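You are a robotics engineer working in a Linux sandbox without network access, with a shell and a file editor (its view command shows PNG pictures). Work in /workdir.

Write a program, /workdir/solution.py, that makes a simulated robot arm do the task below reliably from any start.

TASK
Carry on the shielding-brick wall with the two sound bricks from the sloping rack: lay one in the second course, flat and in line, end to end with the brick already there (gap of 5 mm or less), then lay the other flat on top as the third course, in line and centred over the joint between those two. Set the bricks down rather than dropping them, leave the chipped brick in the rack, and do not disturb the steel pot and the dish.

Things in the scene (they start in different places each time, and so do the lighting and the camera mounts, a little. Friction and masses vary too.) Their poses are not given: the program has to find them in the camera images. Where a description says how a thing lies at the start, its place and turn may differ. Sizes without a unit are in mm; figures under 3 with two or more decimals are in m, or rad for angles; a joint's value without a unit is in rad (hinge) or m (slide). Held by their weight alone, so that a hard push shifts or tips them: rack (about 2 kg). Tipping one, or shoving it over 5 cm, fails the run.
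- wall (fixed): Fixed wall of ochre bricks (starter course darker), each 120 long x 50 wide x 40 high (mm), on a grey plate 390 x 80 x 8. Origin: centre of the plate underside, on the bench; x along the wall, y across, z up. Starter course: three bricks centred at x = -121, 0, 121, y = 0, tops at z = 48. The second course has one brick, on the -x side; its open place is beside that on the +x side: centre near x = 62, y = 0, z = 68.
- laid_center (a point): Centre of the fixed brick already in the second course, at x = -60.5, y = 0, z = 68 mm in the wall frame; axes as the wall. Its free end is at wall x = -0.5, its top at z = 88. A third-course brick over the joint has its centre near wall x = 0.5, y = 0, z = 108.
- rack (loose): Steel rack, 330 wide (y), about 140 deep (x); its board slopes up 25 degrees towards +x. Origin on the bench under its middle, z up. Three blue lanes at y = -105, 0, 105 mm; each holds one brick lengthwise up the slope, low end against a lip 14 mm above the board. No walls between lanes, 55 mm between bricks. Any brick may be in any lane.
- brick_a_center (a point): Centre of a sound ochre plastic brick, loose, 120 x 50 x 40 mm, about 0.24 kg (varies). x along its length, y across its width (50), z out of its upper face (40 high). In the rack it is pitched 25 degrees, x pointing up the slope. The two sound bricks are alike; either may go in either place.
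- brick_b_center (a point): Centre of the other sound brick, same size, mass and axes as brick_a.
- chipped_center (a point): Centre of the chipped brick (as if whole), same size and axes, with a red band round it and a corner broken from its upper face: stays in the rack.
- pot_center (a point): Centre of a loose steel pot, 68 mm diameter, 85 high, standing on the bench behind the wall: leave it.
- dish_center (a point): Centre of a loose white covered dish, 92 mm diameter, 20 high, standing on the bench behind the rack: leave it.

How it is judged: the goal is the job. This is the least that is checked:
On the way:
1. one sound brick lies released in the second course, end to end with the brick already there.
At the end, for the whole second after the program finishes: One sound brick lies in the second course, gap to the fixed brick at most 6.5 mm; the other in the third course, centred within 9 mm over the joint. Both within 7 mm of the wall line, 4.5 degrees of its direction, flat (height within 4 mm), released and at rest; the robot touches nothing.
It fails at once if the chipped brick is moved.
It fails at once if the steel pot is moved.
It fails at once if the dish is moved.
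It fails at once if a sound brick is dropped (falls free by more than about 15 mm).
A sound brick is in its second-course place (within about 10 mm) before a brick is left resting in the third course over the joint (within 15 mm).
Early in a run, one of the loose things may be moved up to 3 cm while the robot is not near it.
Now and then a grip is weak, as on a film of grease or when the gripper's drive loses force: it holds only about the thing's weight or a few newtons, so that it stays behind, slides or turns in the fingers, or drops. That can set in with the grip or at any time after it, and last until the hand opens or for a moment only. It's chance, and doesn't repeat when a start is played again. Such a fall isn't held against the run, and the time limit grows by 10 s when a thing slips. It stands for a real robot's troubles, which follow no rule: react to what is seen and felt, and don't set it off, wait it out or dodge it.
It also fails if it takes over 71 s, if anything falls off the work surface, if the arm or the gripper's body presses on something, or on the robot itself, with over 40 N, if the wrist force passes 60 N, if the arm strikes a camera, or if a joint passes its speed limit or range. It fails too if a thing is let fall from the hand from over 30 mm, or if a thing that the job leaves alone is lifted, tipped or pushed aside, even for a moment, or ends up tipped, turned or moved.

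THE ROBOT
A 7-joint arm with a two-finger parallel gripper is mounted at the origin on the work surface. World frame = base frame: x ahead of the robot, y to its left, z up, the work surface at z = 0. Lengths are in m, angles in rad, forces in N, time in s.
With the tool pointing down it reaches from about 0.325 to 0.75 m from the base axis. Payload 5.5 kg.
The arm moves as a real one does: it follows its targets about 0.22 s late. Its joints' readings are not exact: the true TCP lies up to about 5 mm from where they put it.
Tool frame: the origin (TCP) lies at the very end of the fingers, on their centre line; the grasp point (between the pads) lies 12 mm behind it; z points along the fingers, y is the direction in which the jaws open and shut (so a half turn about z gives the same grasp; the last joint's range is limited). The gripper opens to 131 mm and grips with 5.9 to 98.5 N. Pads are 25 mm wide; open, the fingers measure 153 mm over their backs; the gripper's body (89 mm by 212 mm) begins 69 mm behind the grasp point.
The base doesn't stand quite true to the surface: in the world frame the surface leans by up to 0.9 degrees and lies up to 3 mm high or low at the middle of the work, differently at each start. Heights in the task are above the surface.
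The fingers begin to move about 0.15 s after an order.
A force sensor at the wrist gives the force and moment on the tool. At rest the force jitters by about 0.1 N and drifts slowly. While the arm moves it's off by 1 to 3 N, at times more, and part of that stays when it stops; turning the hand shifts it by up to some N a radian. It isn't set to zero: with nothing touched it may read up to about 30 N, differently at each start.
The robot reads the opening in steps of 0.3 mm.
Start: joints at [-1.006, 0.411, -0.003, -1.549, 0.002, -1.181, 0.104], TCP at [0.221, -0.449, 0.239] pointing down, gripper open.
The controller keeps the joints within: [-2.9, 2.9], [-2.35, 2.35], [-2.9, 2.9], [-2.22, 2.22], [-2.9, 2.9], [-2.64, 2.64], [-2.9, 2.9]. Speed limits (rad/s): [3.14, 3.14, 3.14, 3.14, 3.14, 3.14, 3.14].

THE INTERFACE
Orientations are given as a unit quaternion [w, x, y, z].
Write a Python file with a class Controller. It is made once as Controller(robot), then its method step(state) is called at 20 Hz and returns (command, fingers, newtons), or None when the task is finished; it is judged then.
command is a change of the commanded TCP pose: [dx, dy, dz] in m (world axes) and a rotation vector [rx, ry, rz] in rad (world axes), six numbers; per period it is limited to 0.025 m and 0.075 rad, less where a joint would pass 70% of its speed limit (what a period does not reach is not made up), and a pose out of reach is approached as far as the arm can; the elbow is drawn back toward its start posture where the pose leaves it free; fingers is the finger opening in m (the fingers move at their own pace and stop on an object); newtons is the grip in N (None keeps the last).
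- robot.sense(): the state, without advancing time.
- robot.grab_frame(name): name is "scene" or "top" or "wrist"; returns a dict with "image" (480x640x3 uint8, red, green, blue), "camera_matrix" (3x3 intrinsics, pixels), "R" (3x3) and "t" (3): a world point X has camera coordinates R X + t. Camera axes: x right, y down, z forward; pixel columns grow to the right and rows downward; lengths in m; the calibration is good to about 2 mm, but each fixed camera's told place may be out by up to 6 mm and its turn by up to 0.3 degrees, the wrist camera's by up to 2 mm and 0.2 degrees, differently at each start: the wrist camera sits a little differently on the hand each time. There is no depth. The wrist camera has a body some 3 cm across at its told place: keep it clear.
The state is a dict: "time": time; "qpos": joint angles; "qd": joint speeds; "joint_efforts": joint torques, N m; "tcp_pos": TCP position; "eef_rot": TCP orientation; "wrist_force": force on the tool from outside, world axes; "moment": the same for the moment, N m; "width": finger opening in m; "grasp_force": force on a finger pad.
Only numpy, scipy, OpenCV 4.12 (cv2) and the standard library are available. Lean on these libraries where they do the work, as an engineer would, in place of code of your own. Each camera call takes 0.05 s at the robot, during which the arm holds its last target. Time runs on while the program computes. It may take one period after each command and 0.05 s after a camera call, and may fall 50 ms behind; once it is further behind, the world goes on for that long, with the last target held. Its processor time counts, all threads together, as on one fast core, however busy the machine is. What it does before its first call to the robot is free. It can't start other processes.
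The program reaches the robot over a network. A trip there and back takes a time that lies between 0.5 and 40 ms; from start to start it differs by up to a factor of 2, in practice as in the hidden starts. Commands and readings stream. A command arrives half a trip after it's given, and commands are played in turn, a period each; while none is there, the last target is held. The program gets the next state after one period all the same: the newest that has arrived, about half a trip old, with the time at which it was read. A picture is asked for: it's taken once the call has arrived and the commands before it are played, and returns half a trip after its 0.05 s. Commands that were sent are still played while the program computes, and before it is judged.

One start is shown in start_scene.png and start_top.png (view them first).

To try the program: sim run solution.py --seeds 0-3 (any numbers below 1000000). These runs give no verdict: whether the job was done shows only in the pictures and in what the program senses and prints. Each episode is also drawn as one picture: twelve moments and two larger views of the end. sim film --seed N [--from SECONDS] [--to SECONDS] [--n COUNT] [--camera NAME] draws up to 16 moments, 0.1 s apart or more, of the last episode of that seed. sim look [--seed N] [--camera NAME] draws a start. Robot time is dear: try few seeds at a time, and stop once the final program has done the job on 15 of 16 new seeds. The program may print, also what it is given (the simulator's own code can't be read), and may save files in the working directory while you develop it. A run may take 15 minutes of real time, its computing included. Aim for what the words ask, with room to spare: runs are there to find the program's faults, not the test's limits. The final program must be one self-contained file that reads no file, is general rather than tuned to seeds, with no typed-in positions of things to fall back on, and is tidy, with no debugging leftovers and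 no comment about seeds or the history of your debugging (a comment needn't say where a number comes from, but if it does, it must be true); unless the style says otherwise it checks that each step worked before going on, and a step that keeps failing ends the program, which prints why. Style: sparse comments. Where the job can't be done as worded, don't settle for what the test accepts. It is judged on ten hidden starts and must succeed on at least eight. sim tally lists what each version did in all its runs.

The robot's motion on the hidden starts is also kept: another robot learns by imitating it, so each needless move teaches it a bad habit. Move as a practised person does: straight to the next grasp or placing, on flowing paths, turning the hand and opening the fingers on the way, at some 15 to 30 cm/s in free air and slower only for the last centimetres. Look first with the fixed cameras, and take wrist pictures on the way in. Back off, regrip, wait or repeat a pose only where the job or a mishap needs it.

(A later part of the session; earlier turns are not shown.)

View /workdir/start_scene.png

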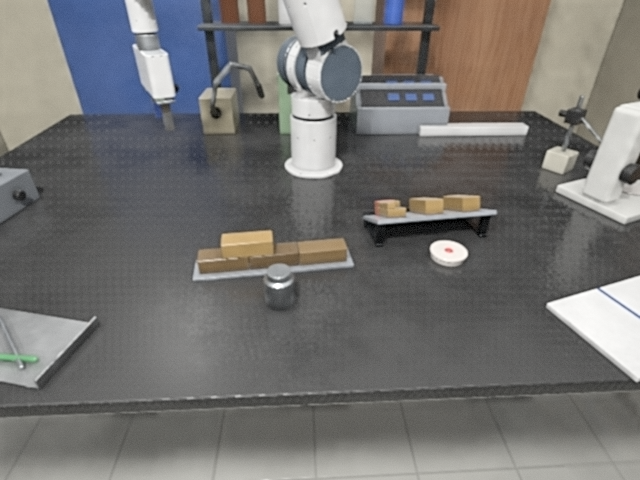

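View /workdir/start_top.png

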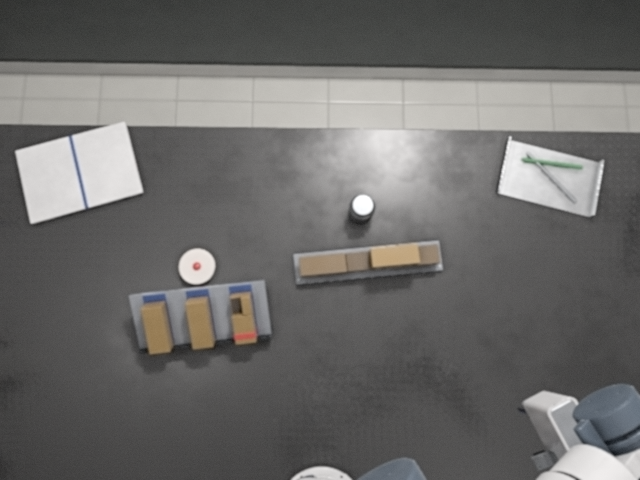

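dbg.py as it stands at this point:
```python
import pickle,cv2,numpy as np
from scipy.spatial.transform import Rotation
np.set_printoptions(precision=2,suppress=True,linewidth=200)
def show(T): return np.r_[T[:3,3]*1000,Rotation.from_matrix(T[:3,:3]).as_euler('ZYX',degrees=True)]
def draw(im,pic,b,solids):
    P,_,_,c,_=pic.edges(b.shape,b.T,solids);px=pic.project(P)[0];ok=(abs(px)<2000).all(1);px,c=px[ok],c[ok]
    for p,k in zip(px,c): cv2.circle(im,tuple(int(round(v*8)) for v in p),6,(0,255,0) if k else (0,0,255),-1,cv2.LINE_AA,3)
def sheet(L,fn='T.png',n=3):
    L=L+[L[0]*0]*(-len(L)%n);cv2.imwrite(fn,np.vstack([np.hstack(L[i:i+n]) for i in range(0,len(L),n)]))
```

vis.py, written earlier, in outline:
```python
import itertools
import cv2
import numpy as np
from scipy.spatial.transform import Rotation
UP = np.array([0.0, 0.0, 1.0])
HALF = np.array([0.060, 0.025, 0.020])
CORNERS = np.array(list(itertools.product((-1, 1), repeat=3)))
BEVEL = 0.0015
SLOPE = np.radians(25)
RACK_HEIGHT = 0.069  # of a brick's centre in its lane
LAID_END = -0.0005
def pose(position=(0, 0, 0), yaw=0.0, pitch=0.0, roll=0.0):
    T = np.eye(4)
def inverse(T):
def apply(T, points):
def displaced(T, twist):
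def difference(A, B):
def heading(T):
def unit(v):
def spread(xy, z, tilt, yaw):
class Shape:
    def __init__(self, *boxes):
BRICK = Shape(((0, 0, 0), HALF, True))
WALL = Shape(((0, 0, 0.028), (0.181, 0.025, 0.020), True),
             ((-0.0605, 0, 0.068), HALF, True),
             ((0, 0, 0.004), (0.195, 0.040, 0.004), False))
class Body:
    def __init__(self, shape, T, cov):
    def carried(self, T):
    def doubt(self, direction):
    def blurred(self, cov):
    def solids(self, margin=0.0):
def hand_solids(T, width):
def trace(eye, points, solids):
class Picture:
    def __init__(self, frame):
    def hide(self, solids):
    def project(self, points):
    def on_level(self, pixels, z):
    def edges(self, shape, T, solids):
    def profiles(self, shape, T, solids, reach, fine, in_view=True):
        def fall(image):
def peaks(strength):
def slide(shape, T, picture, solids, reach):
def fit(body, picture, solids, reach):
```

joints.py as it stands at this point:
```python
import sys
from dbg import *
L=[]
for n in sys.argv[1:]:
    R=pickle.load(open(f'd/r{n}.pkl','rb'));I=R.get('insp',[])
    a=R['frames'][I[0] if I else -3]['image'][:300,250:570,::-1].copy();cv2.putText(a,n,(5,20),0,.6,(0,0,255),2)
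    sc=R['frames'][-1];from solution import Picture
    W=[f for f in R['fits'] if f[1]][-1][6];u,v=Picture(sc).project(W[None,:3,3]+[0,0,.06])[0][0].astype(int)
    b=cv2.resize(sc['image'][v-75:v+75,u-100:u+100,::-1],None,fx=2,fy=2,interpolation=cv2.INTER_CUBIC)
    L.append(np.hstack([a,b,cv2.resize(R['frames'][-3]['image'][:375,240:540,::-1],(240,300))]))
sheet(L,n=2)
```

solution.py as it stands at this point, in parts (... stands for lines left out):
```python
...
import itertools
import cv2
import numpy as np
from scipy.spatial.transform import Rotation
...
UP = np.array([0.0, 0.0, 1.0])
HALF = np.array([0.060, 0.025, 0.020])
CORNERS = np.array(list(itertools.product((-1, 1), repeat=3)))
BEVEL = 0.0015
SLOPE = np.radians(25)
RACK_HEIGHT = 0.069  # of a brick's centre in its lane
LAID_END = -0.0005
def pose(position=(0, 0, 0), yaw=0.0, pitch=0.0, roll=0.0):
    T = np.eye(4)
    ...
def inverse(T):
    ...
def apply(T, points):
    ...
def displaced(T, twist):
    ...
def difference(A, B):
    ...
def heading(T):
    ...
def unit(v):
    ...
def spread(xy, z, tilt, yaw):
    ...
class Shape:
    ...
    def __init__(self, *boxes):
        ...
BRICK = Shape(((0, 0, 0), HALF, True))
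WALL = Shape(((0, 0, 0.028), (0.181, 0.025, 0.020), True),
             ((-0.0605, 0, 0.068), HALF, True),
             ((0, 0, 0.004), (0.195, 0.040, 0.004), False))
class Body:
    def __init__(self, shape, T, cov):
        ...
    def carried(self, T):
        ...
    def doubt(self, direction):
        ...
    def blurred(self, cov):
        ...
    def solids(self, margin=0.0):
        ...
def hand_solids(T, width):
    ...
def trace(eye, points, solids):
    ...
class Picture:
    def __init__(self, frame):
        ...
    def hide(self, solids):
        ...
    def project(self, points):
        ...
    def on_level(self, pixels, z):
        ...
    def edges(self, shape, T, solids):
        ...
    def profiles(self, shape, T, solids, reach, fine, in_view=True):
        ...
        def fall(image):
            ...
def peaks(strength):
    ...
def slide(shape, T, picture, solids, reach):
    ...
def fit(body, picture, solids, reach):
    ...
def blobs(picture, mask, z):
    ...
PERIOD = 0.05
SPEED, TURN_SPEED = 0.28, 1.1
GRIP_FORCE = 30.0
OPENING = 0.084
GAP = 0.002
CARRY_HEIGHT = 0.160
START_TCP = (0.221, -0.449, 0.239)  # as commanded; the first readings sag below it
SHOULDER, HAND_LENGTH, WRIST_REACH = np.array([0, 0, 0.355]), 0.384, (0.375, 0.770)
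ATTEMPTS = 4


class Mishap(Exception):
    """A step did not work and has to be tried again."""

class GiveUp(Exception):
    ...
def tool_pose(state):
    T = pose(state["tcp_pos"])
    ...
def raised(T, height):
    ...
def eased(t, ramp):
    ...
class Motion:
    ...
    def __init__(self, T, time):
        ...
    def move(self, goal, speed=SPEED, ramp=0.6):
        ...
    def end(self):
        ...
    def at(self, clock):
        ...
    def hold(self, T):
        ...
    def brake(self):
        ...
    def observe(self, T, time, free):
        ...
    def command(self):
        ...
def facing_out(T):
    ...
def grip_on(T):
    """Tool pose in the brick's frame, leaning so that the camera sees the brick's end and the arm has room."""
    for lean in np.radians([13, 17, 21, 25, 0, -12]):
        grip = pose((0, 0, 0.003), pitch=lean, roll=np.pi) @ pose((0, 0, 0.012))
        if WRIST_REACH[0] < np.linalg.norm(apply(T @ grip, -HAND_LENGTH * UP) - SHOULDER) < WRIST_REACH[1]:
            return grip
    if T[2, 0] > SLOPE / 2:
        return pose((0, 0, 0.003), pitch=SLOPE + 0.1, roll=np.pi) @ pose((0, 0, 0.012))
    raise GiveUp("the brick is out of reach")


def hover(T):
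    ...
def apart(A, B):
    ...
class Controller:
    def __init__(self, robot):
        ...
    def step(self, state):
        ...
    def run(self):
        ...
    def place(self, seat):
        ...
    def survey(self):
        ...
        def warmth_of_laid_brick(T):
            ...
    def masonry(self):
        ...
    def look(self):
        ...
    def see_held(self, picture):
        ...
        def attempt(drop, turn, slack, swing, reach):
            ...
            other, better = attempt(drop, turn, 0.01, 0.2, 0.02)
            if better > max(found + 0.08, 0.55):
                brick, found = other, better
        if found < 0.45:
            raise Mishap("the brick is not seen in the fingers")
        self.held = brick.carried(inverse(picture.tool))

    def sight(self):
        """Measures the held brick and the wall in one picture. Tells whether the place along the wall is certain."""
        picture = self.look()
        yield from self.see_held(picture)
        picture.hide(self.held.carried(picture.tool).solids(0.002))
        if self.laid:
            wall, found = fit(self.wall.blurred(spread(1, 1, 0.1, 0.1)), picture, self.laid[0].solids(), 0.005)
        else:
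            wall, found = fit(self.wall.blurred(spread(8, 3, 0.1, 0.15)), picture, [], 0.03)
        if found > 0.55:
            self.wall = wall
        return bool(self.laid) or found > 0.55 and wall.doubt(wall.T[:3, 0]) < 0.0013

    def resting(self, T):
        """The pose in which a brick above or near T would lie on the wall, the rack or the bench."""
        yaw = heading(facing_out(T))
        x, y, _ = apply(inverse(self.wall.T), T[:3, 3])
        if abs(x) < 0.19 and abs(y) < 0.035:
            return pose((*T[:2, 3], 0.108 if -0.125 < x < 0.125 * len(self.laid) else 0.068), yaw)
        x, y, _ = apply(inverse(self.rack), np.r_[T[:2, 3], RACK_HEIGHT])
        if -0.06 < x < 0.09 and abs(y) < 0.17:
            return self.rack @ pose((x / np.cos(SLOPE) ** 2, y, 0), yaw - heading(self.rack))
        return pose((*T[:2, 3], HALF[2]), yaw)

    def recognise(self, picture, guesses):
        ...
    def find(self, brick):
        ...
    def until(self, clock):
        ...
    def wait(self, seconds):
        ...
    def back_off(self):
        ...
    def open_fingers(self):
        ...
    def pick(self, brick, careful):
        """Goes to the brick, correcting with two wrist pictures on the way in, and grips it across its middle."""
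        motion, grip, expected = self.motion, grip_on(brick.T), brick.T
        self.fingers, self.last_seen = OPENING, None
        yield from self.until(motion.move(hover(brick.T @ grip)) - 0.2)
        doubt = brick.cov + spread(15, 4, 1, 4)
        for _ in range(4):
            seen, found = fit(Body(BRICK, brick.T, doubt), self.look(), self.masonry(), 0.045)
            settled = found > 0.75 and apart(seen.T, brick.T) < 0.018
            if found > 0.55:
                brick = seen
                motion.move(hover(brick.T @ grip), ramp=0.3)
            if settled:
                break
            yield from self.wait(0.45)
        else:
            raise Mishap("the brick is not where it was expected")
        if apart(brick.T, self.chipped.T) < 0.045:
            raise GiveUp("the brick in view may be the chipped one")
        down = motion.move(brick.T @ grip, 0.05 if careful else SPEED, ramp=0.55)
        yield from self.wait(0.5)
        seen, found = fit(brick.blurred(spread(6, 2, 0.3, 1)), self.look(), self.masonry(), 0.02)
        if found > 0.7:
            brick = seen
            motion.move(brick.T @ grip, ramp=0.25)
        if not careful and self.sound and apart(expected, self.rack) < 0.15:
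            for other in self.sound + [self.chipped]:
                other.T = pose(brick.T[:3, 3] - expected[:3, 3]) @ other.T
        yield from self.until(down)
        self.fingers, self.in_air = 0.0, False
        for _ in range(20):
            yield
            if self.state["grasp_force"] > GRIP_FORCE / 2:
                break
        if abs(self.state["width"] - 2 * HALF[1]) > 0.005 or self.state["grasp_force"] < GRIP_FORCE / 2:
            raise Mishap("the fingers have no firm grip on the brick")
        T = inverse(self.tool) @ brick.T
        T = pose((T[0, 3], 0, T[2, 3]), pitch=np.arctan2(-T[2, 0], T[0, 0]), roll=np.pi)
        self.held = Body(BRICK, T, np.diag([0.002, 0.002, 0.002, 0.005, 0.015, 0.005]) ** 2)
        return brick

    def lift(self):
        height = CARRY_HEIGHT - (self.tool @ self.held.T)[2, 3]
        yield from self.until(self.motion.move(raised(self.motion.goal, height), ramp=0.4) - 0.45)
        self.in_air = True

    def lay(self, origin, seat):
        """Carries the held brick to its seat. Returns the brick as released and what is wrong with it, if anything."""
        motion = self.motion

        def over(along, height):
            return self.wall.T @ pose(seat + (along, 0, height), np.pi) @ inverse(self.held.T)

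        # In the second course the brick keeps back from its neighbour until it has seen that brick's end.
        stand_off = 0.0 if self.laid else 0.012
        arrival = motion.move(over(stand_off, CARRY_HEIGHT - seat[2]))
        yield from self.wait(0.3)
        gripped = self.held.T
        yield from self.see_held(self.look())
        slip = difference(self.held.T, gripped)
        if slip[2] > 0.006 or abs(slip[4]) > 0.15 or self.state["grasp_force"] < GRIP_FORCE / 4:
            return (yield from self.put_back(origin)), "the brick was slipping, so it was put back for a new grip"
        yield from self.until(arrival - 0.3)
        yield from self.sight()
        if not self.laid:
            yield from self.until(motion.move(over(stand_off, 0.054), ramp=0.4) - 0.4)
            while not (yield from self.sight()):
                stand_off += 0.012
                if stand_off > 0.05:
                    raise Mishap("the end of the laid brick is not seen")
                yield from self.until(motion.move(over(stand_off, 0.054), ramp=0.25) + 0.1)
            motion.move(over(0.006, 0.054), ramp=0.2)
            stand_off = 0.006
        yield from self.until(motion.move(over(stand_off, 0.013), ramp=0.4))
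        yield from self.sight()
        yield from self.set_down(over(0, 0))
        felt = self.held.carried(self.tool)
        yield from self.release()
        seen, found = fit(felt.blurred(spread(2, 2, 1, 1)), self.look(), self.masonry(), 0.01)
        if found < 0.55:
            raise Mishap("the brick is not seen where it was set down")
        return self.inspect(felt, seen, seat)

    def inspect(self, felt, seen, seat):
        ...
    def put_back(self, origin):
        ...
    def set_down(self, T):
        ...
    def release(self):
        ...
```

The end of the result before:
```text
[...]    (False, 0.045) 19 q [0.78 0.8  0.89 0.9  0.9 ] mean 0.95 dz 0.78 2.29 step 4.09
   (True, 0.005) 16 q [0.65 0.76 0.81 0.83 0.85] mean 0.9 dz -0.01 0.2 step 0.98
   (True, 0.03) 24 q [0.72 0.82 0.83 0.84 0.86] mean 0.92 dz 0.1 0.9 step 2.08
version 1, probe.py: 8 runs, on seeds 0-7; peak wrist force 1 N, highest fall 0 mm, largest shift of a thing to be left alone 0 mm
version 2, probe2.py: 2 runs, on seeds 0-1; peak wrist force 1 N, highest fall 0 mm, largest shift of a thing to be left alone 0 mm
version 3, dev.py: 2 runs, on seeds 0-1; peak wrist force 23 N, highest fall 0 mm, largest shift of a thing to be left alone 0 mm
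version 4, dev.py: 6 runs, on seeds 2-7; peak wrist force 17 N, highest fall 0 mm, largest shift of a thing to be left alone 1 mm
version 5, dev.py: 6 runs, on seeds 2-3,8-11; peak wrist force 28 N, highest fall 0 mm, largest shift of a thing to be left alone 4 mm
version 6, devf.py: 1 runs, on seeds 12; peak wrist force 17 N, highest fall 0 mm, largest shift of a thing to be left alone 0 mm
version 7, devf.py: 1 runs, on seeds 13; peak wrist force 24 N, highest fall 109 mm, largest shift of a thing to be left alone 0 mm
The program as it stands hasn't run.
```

```bash
cd /workdir; cat > shift.py <<'E'
import sys
from dbg import *
L=[]
for n in sys.argv[1:]:
    R=pickle.load(open(f'd/r{n}.pkl','rb'))
    a=R['frames'][1]['image'].astype(int);b=R['frames'][-2]['image'].astype(int)
    d=np.clip(128+2*(b-a),0,255).astype(np.uint8)[150:380,100:540,::-1]
    d=cv2.resize(d,None,fx=2,fy=2,interpolation=cv2.INTER_CUBIC);cv2.putText(d,n,(5,20),0,.6,(0,0,255),2);L.append(d)
    F=np.array([l[0]['wrist_force'] for l in R['log']]);t=[l[0]['time'] for l in R['log']]
    dF=np.linalg.norm(F[3:]-F[:-3],axis=1);print(n,[(round(t[i+3],1),round(dF[i])) for i in np.where(dF>4.5)[0]])
sheet(L,n=2)
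E
python3 shift.py 5362 5148 2346 8197 3620 9847 | sed 's/np.float64//g'
```

View /workdir/T.png

```text
5362 [(3.8, 6), (3.9, 8), (4.0, 8), (4.0, 7), (8.4, 5), (8.5, 8), (8.5, 7), (8.6, 5), (8.6, 6), (8.7, 8), (8.7, 9), (13.5, 5), (13.5, 5), (13.7, 7), (13.7, 8), (13.8, 7), (17.7, 7), (17.8, 10), (17.8, 11), (17.9, 10), (17.9, 8), (18.0, 12), (18.0, 15)]
5148 [(4.3, 10), (4.3, 8), (4.4, 10), (4.5, 9), (4.5, 8), (8.7, 7), (8.7, 15), (8.8, 22), (8.8, 21), (8.9, 13), (8.9, 21), (9.0, 26), (13.0, 8), (13.1, 5), (13.2, 8), (13.2, 7), (13.3, 8), (17.0, 9), (17.1, 19), (17.1, 28), (17.2, 28), (17.2, 17), (17.3, 27), (17.3, 34)]
2346 [(3.4, 6), (3.4, 7), (3.5, 6), (3.6, 9), (7.7, 6), (7.8, 9), (7.8, 10), (7.9, 5), (7.9, 7), (8.0, 8), (8.0, 7), (12.6, 5), (12.6, 7), (12.8, 9), (12.8, 9), (12.9, 8), (12.9, 8), (13.0, 6), (16.7, 6), (16.8, 10), (16.8, 14), (16.9, 9), (16.9, 8), (17.0, 12), (17.0, 12)]
8197 [(4.8, 6), (4.8, 5), (8.9, 7), (8.9, 8), (9.0, 9), (9.0, 5), (9.1, 7), (9.1, 11), (13.2, 6), (13.3, 6), (13.4, 8), (13.4, 8), (17.0, 9), (17.1, 10), (17.1, 15), (17.2, 11), (17.2, 7), (17.3, 13), (17.3, 17)]
3620 [(3.8, 8), (3.8, 7), (3.9, 8), (4.0, 9), (4.0, 7), (8.1, 6), (8.2, 11), (8.2, 14), (8.3, 16), (8.3, 8), (8.4, 14), (8.4, 19), (12.7, 6), (12.7, 7), (12.8, 5), (12.9, 9), (12.9, 9), (13.0, 5), (16.5, 7), (16.6, 9), (16.6, 11), (16.7, 9), (16.7, 6), (16.8, 10), (16.8, 13)]
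9847 [(3.4, 7), (3.4, 6), (3.5, 8), (3.6, 6), (3.6, 11), (3.7, 10), (3.7, 5), (7.7, 8), (7.8, 9), (7.8, 7), (7.9, 6), (7.9, 7), (8.0, 8), (12.0, 5), (12.1, 6), (12.1, 8), (12.2, 5), (12.3, 10), (12.3, 10), (12.4, 6), (16.0, 13), (16.1, 18), (16.1, 17), (16.2, 11), (16.2, 17), (16.3, 19)]
```

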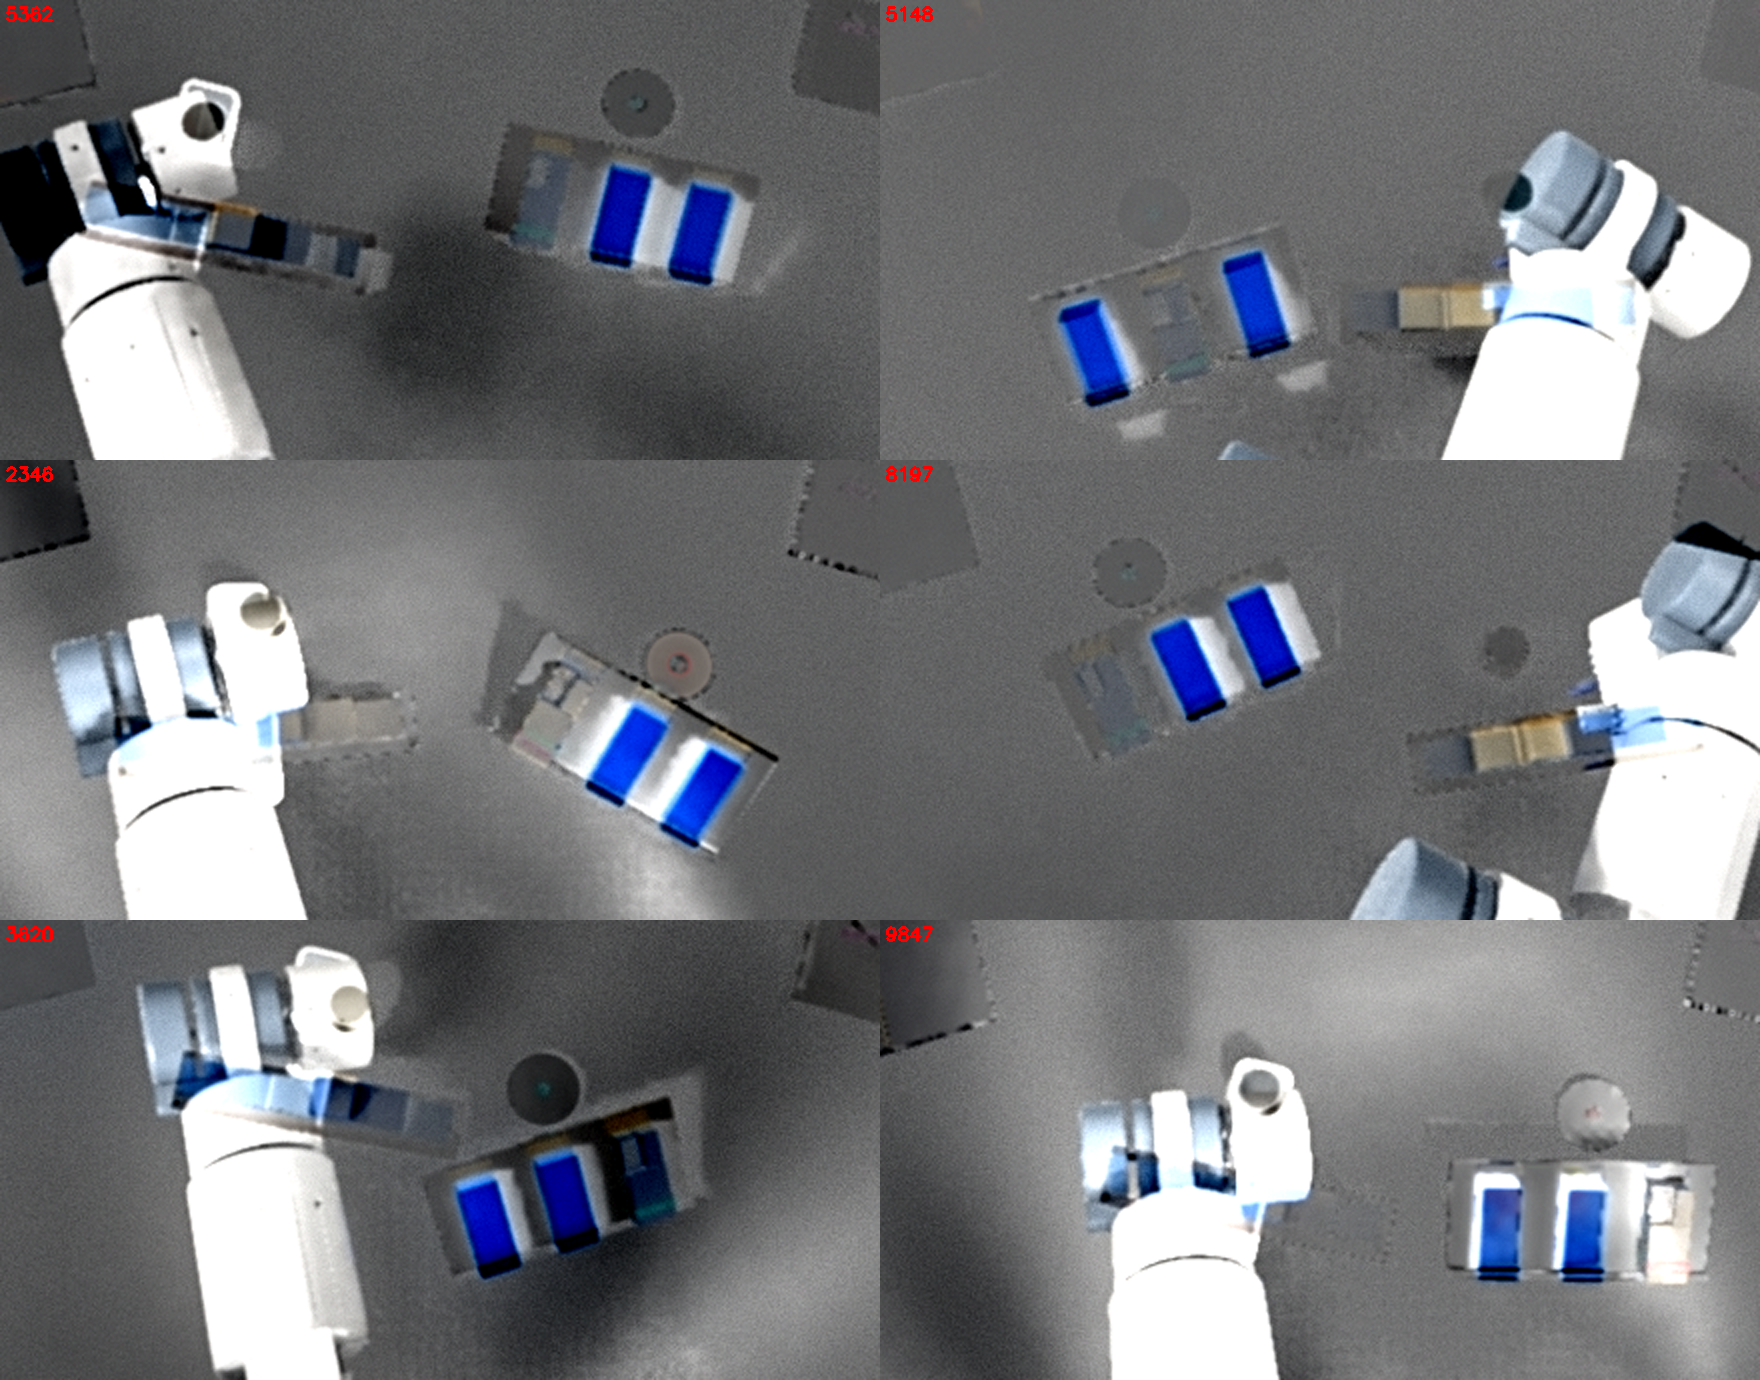

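```bash
cd /workdir; cat > grasp.py <<'E'
import sys
from dbg import *
for n in sys.argv[1:]:
    R=pickle.load(open(f'd/r{n}.pkl','rb'));L=R['log']
    for i in range(1,len(L)):
        if L[i][4] is not None and L[i-1][4] is None:
            B=[f for f in R['fits'] if not f[1] and f[10]<L[i][0]['time']][-1][6][:3,:3]
            F0=np.mean([l[0]['wrist_force'] for l in L[i-6:i-2]],0);p0=L[i][0]['tcp_pos']
            F=np.array([(l[0]['wrist_force']-F0)@B for l in L[i-2:i+14]]);P=np.array([(l[0]['tcp_pos']-p0)@B*1000 for l in L[i-2:i+14]])
            if len(sys.argv)<4:
                print(n,L[i][0]['time']);print(np.c_[F,P].T.round(1))
            else: print(n,'F max',F.max(0),'min',F.min(0))
E
python3 grasp.py 2346 5148
```

```text
2346 3.3083
[[ 0.2  0.2  0.5  3.1  3.2  1.6  0.8  0.1  0.6  0.7 -1.9 -1.4 -0.6  0.3 -0.  -0.5]
 [ 0.6  0.2 -0.2 -0.1  0.9  0.4 -0.5 -0.3  0.1  0.4 -0.2  0.  -0.1 -0.   0.   0.3]
 [ 0.4 -0.   0.5  5.6  6.8  2.4 -0.4 -1.6 -1.6 -4.8 -3.7 -3.1 -3.3 -3.8 -3.  -2.3]
 [ 1.1  0.4  0.  -0.  -0.  -0.  -0.3 -0.4 -0.8 -1.2 -0.6  2.8  7.5 12.  16.  19.8]
 [ 0.3  0.2  0.   0.   0.   0.1  0.1  0.2  0.2  0.2 -0.  -0.1 -0.1  0.   0.4  1.4]
 [ 0.4  0.1  0.  -0.  -0.  -0.  -0.1  0.2  1.   2.8  7.3 13.9 21.7 30.3 39.3 48.3]]
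2346 12.525
[[ 0.   0.3  0.8  1.9  3.1  4.   4.8  4.5  4.   0.6 -2.9 -1.8 -0.1 -0.5 -0.7 -0.7]
 [-0.3 -0.2 -0.2 -0.8  0.4 -0.7 -1.  -1.3 -0.6 -0.   0.4 -0.4 -1.  -0.5  0.1 -0.7]
 [ 0.2  0.2  2.5  4.7  6.8  5.4  1.5 -1.4 -3.7 -5.  -4.2 -3.8 -4.  -2.5 -3.1 -2.4]
 [ 0.6  0.2  0.  -0.  -0.  -0.  -0.  -0.  -0.9 -2.6 -2.7  0.3  5.4 10.1 14.2 18. ]
 [ 0.2  0.2  0.   0.  -0.  -0.   0.   0.   0.3  0.7  0.7  0.4  0.1  0.2  0.6  1.5]
 [ 0.3  0.1  0.  -0.  -0.  -0.  -0.   0.1  0.5  2.6  7.4 14.  22.  30.7 39.7 48.6]]
5148 4.2083
[[-0.  -0.9 -1.3 -2.1 -2.6 -3.  -2.4 -0.5 -0.9 -2.8 -1.7 -0.9 -0.8 -1.5 -1.3 -0.8]
 [-0.  -0.2  0.7  1.4  0.6 -0.1  0.   0.2  0.4  0.4  0.2  0.1  0.3  0.6  0.7  0.7]
 [ 0.4  0.2  4.   9.7  7.6  5.3  0.3 -1.1 -2.6 -3.5 -2.6 -2.4 -2.5 -2.4 -2.4 -2.1]
 [ 0.7 -0.3  0.   0.   0.3  0.6  1.2  2.4  1.8  0.9  3.   7.  11.3 16.  21.  25.8]
 [ 0.1  0.1  0.   0.  -0.  -0.   0.   0.2  0.4  0.2  0.  -0.  -0.1 -0.2 -0.5 -1. ]
 [ 0.3  0.2  0.  -0.  -0.1 -0.2 -0.2  0.2  1.   3.6  8.6 15.  22.7 31.3 40.4 49.4]]
5148 12.975
[[-0.  -0.6 -1.8 -2.2 -2.7 -3.  -2.  -0.3 -1.3 -3.  -1.3 -1.5 -0.7 -1.9 -2.3 -1.2]
 [ 0.1 -0.4 -0.4 -0.4 -1.3 -1.4 -0.7  0.5 -0.2 -0.2 -1.3 -0.4 -0.2 -0.4 -0.1 -0.6]
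 [ 0.1 -0.3  0.6  7.3  4.4  4.1 -0.7 -2.2 -3.1 -3.8 -3.  -2.3 -3.3 -3.7 -3.4 -2.4]
 [ 0.7 -0.2  0.   0.   0.2  0.4  1.2  2.5  2.1  1.1  3.2  7.4 12.1 17.  22.1 26.8]
 [ 0.3 -0.2  0.   0.   0.   0.1  0.7  1.6  1.3  0.  -0.8 -0.9 -1.1 -1.7 -2.6 -3.6]
 [ 0.4  0.2  0.  -0.  -0.1 -0.2 -0.1  0.2  1.   3.5  8.5 15.2 23.3 32.3 41.7 50.9]]
```

```bash
cd /workdir; python3 - <<'E'
s=open('ctl.py').read()
def R(a,b):
    global s
    assert a in s,a; s=s.replace(a,b)
R('''        self.fingers, self.in_air = 0.0, False
''','''        self.fingers, self.in_air = 0.0, False
        motion.move(raised(motion.goal, 0.003), ramp=0.12)  # takes up the joints' slack, so the grip does not press down
''')
R('''    def lift(self):
        height = CARRY_HEIGHT - (self.tool @ self.held.T)[2, 3]
''','''    def lift(self):
        T = self.tool @ self.held.T
        if T[2, 0] > SLOPE / 2:  # eases the brick off the lip, which would otherwise drag the rack
            self.motion.move(displaced(self.motion.goal, np.r_[0.008 * T[:3, 0], 0, 0, 0]), ramp=0.15)
        height = CARRY_HEIGHT - T[2, 3]
''')
R('''    for lean in np.radians([13, 17, 21, 25, 0, -12]):
        grip = pose((0, 0, 0.003), pitch=lean, roll=np.pi) @ pose((0, 0, 0.012))
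        if WRIST''','''    on_bench = T[2, 3] < 0.04  # there a high, upright grip keeps the gripper's body above the pot
    leans = [3, 13, 22, -12] if on_bench else [13, 17, 21, 25, 29, 33, 0]
    for lean in np.radians(leans):
        grip = pose((0, 0, 0.008 if on_bench else 0.002), pitch=lean, roll=np.pi) @ pose((0, 0, 0.012))
        if WRIST''')
R('''    if T[2, 0] > SLOPE / 2:
        return pose((0, 0, 0.003), pitch=SLOPE + 0.1, roll=np.pi) @ pose((0, 0, 0.012))
''','')
R("(0.375, 0.770)","(0.370, 0.770)")
R('''    def sight(self):
        """Measures the held brick and the wall in one picture. Tells whether the place along the wall is certain."""''','''    def sight(self, seek_end):
        """Measures the held brick and the wall in one picture. Tells whether the laid brick's end was seen."""''')
a=s.index("        picture.hide(self.held");b=s.index("    def resting")
s=s[:a]+'''        picture.hide(self.held.carried(picture.tool).solids(0.001))
        along, reach = (8, 0.03) if seek_end else (1.5, 0.005 if self.laid else 0.01)
        prior = self.wall.blurred(spread(along, 1 if self.laid else 3, 0.1, 0.15))
        wall, found = fit(prior, picture, [solid for brick in self.laid for solid in brick.solids()], reach)
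        if found > 0.55:
            self.wall = wall
        return found > 0.55 and wall.doubt(wall.T[:3, 0]) < 0.0013

'''+s[b:]
R('''        yield from self.sight()
        if not self.laid''','''        yield from self.sight(seek_end=not self.laid)
        if not self.laid''')
R("while not (yield from self.sight()):","while not (yield from self.sight(seek_end=True)):")
R("yield from self.sight()","yield from self.sight(seek_end=False)")
R('''            motion.move(over(0.006, 0.054), ramp=0.2)
            stand_off = 0.006
''','''            stand_off = 0.007
            motion.move(over(stand_off, 0.054), ramp=0.2)
''')
open('ctl.py','w').write(s)
E
cat vis.py ctl.py > solution.py; cat solution.py hook.py > dev.py; cp d/r2346.pkl d/r5148.pkl d/old/; sim run dev.py --seeds 3,8;  python3 grasp.py 2346 5148; sim tally | tail -2
```

```bash
cd /workdir; cat > t3.py <<'E'
from vis import *
from dbg import *
import glob
out=[]
for fn in sorted(glob.glob('d/r*.pkl')):
    R=pickle.load(open(fn,'rb'));ts=np.array([l[0]['time'] for l in R['log']])
    for idx,w,T0,c0,so,reach,T,c,q,tool,t in R['fits']:
        if not w and reach==.005 and q<.7: out.append((q,R['frames'][idx],T,so,tool,fn,idx))
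L=[]
for q,f,T,so,tool,fn,idx in sorted(out,key=lambda o:o[0])[1:9]:
    p=Picture(f);p.hide(hand_solids(tool,.05));im=cv2.resize(f['image'][...,::-1],None,fx=2,fy=2)
    P,al,ac,cl,dk=p.edges(BRICK,T,so);px=p.project(P)[0];use=cv2.remap(p.free,px[None].astype(np.float32),None,cv2.INTER_NEAREST)[0]>0
    st,J=p.profiles(BRICK,T,so,.002,True);o,w=peaks(st)
    for u,a,b in zip(px[use],o,w): cv2.circle(im,tuple((u*2+.5).astype(int)),2,(255,0,0) if b<.1 else (0,0,255) if abs(a)>1.5 else (0,255,0),-1)
    im=im[160:760,600:1080].copy();cv2.putText(im,f'{fn} {idx} {q:.2f}',(5,20),0,.6,(0,0,255),2);L.append(im)
sheet(L,n=4)
E
python3 t3.py
```

View /workdir/T.png

```text
seed 3: ran (19.94 s)
  peaks (forces smoothed over 0.04 s; joint_speed as a share of its limit): {'wrist_N': 13.23, 'joint_speed': 0.23}
  printed:
        [ 0.76 -0.42  0.58 -0.04 -0.06 -0.08]    [ 1.52 -0.43 -0.28 -0.01 -0.13 -0.09]
        [ 0.43 -1.    0.28 -0.06  0.03 -0.21]    [ 0.91 -0.56  1.19  0.32 -0.23  0.24]
    Both bricks are laid.
    /workdir/d/r5148.pkl min pad 30.0 q4 -2.13 cpu 0.035 pics 15
seed 8: ran (19.95 s)
  peaks (forces smoothed over 0.04 s; joint_speed as a share of its limit): {'wrist_N': 9.79, 'joint_speed': 0.3}
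  printed:
        [ 0.09 -0.34  2.91  0.07 -0.1   0.02]    [ 1.27 -0.43  1.25  0.21  0.05  0.08]
        [ 0.34 -0.17  1.57  0.01 -0.05 -0.02]    [ 0.27 -0.21  0.97 -0.19  0.4  -0.38]
    Both bricks are laid.
    /workdir/d/r2346.pkl min pad 30.0 q4 -1.79 cpu 0.042 pics 15
seed 3 drawn, picture: /workdir/pics/film_28_3.png
seed 8 drawn, picture: /workdir/pics/film_28_8.png
2 run
2346 3.3083
[[-0.   0.3  0.7  1.1 -0.6 -1.2 -1.8 -1.5 -0.8 -1.2 -1.5 -0.7 -0.7  0.1  0.1 -0.4]
 [ 0.5  0.3 -0.1 -0.1  0.1  0.3  0.2  0.3 -0.2  0.4  0.  -0.1  0.   0.2  0.5  0. ]
 [ 0.3  0.3 -1.3 -3.1 -2.2 -2.5 -2.6 -2.3 -2.4 -4.1 -3.8 -2.8 -3.6 -3.7 -2.9 -2.3]
 [ 0.3  0.2  0.  -0.  -0.   0.   0.3  1.5  3.   4.1  6.2 10.6 15.2 19.5 23.9 28. ]
 [ 0.1  0.1  0.   0.1  0.2  0.3  0.3  0.2  0.2  0.4  0.4  0.3  0.3  0.2  0.  -0.1]
 [-0.4 -0.2  0.   0.1  0.3  0.4  0.8  1.6  2.6  4.3  8.6 15.1 22.7 31.3 40.3 49.3]]
2346 12.825
[[ 0.2  0.4  0.7  1.6  1.8  1.7  0.8 -1.4 -1.3 -1.7 -2.2 -1.  -1.2 -1.8 -1.1 -0.4]
 [ 0.1  0.2 -0.2 -0.7 -0.2 -0.1  0.   0.1  0.2  0.2  0.1  0.3  0.8 -0.2 -0.4 -1.1]
 [ 0.1  0.2 -1.3 -2.3 -2.6 -3.  -3.1 -2.1 -2.9 -4.2 -4.2 -2.7 -2.  -1.9 -1.6 -1.3]
 [ 0.   0.1  0.  -0.  -0.  -0.  -0.   0.1  0.8  2.3  5.3 10.  14.7 19.1 23.6 27.7]
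 [ 0.2  0.1  0.   0.1  0.1  0.2  0.3  0.3  0.2  0.3  0.3  0.2  0.3  0.5  0.8  1.6]
 [-0.3 -0.1  0.   0.   0.2  0.4  0.8  1.6  2.6  4.5  8.9 15.4 23.  31.5 40.6 49.7]]
5148 4.2083
[[-0.5 -0.7 -0.4 -0.5 -0.9 -1.3 -1.6 -1.4 -1.4 -2.5 -0.9 -0.8 -0.8 -1.4 -1.2 -0.8]
 [ 0.  -0.2 -0.   0.2 -0.1 -0.2  0.2  0.1  0.3  0.4  0.2  0.2  0.3  0.6  0.7  0.7]
 [ 0.4  0.2 -1.3 -1.6 -1.4 -1.6 -1.7 -1.  -2.5 -3.3 -2.5 -2.5 -2.6 -2.4 -2.3 -2.1]
 [-1.6 -1.4  0.   0.7  0.7  0.6  0.9  1.7  2.3  3.7  7.4 11.7 16.3 21.3 26.5 31.5]
 [-0.  -0.   0.   0.1  0.1  0.  -0.  -0.1 -0.1 -0.1 -0.2 -0.2 -0.3 -0.4 -0.7 -1.2]
 [-0.4 -0.2  0.   0.1  0.3  0.5  0.9  1.5  2.3  4.9  9.6 15.7 23.4 32.  41.1 50.2]]
5148 13.175
[[-0.6 -0.9 -1.3 -1.4 -1.3 -1.5 -1.3 -1.2 -1.5 -3.5 -2.4 -1.5 -2.  -2.2 -0.8 -0.6]
 [-0.3 -0.5 -0.3 -0.  -0.2  0.1 -0.3 -0.3 -0.2  0.4 -0.1 -1.5 -0.7  0.  -0.3 -0.6]
 [ 0.5  0.8 -1.6 -1.7 -1.8 -1.9 -2.1 -1.4 -3.3 -4.3 -3.8 -3.2 -2.5 -2.6 -1.  -1.4]
 [-1.2 -1.1  0.   0.6  1.1  1.1  1.3  2.1  2.6  4.2  8.6 13.4 18.1 23.1 28.2 33. ]
 [-0.6 -0.6  0.   0.5  0.8  0.6  0.3 -0.  -0.2 -0.6 -2.  -3.4 -3.9 -3.6 -3.7 -4.5]
 [-0.5 -0.3  0.   0.1  0.2  0.4  0.8  1.3  2.1  4.9 10.  16.5 24.3 33.  42.2 51.3]]
version 8, dev.py: 2 runs, on seeds 3,8; peak wrist force 13 N, highest fall 0 mm, largest shift of a thing to be left alone 0 mm
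The program as it stands hasn't run.
```

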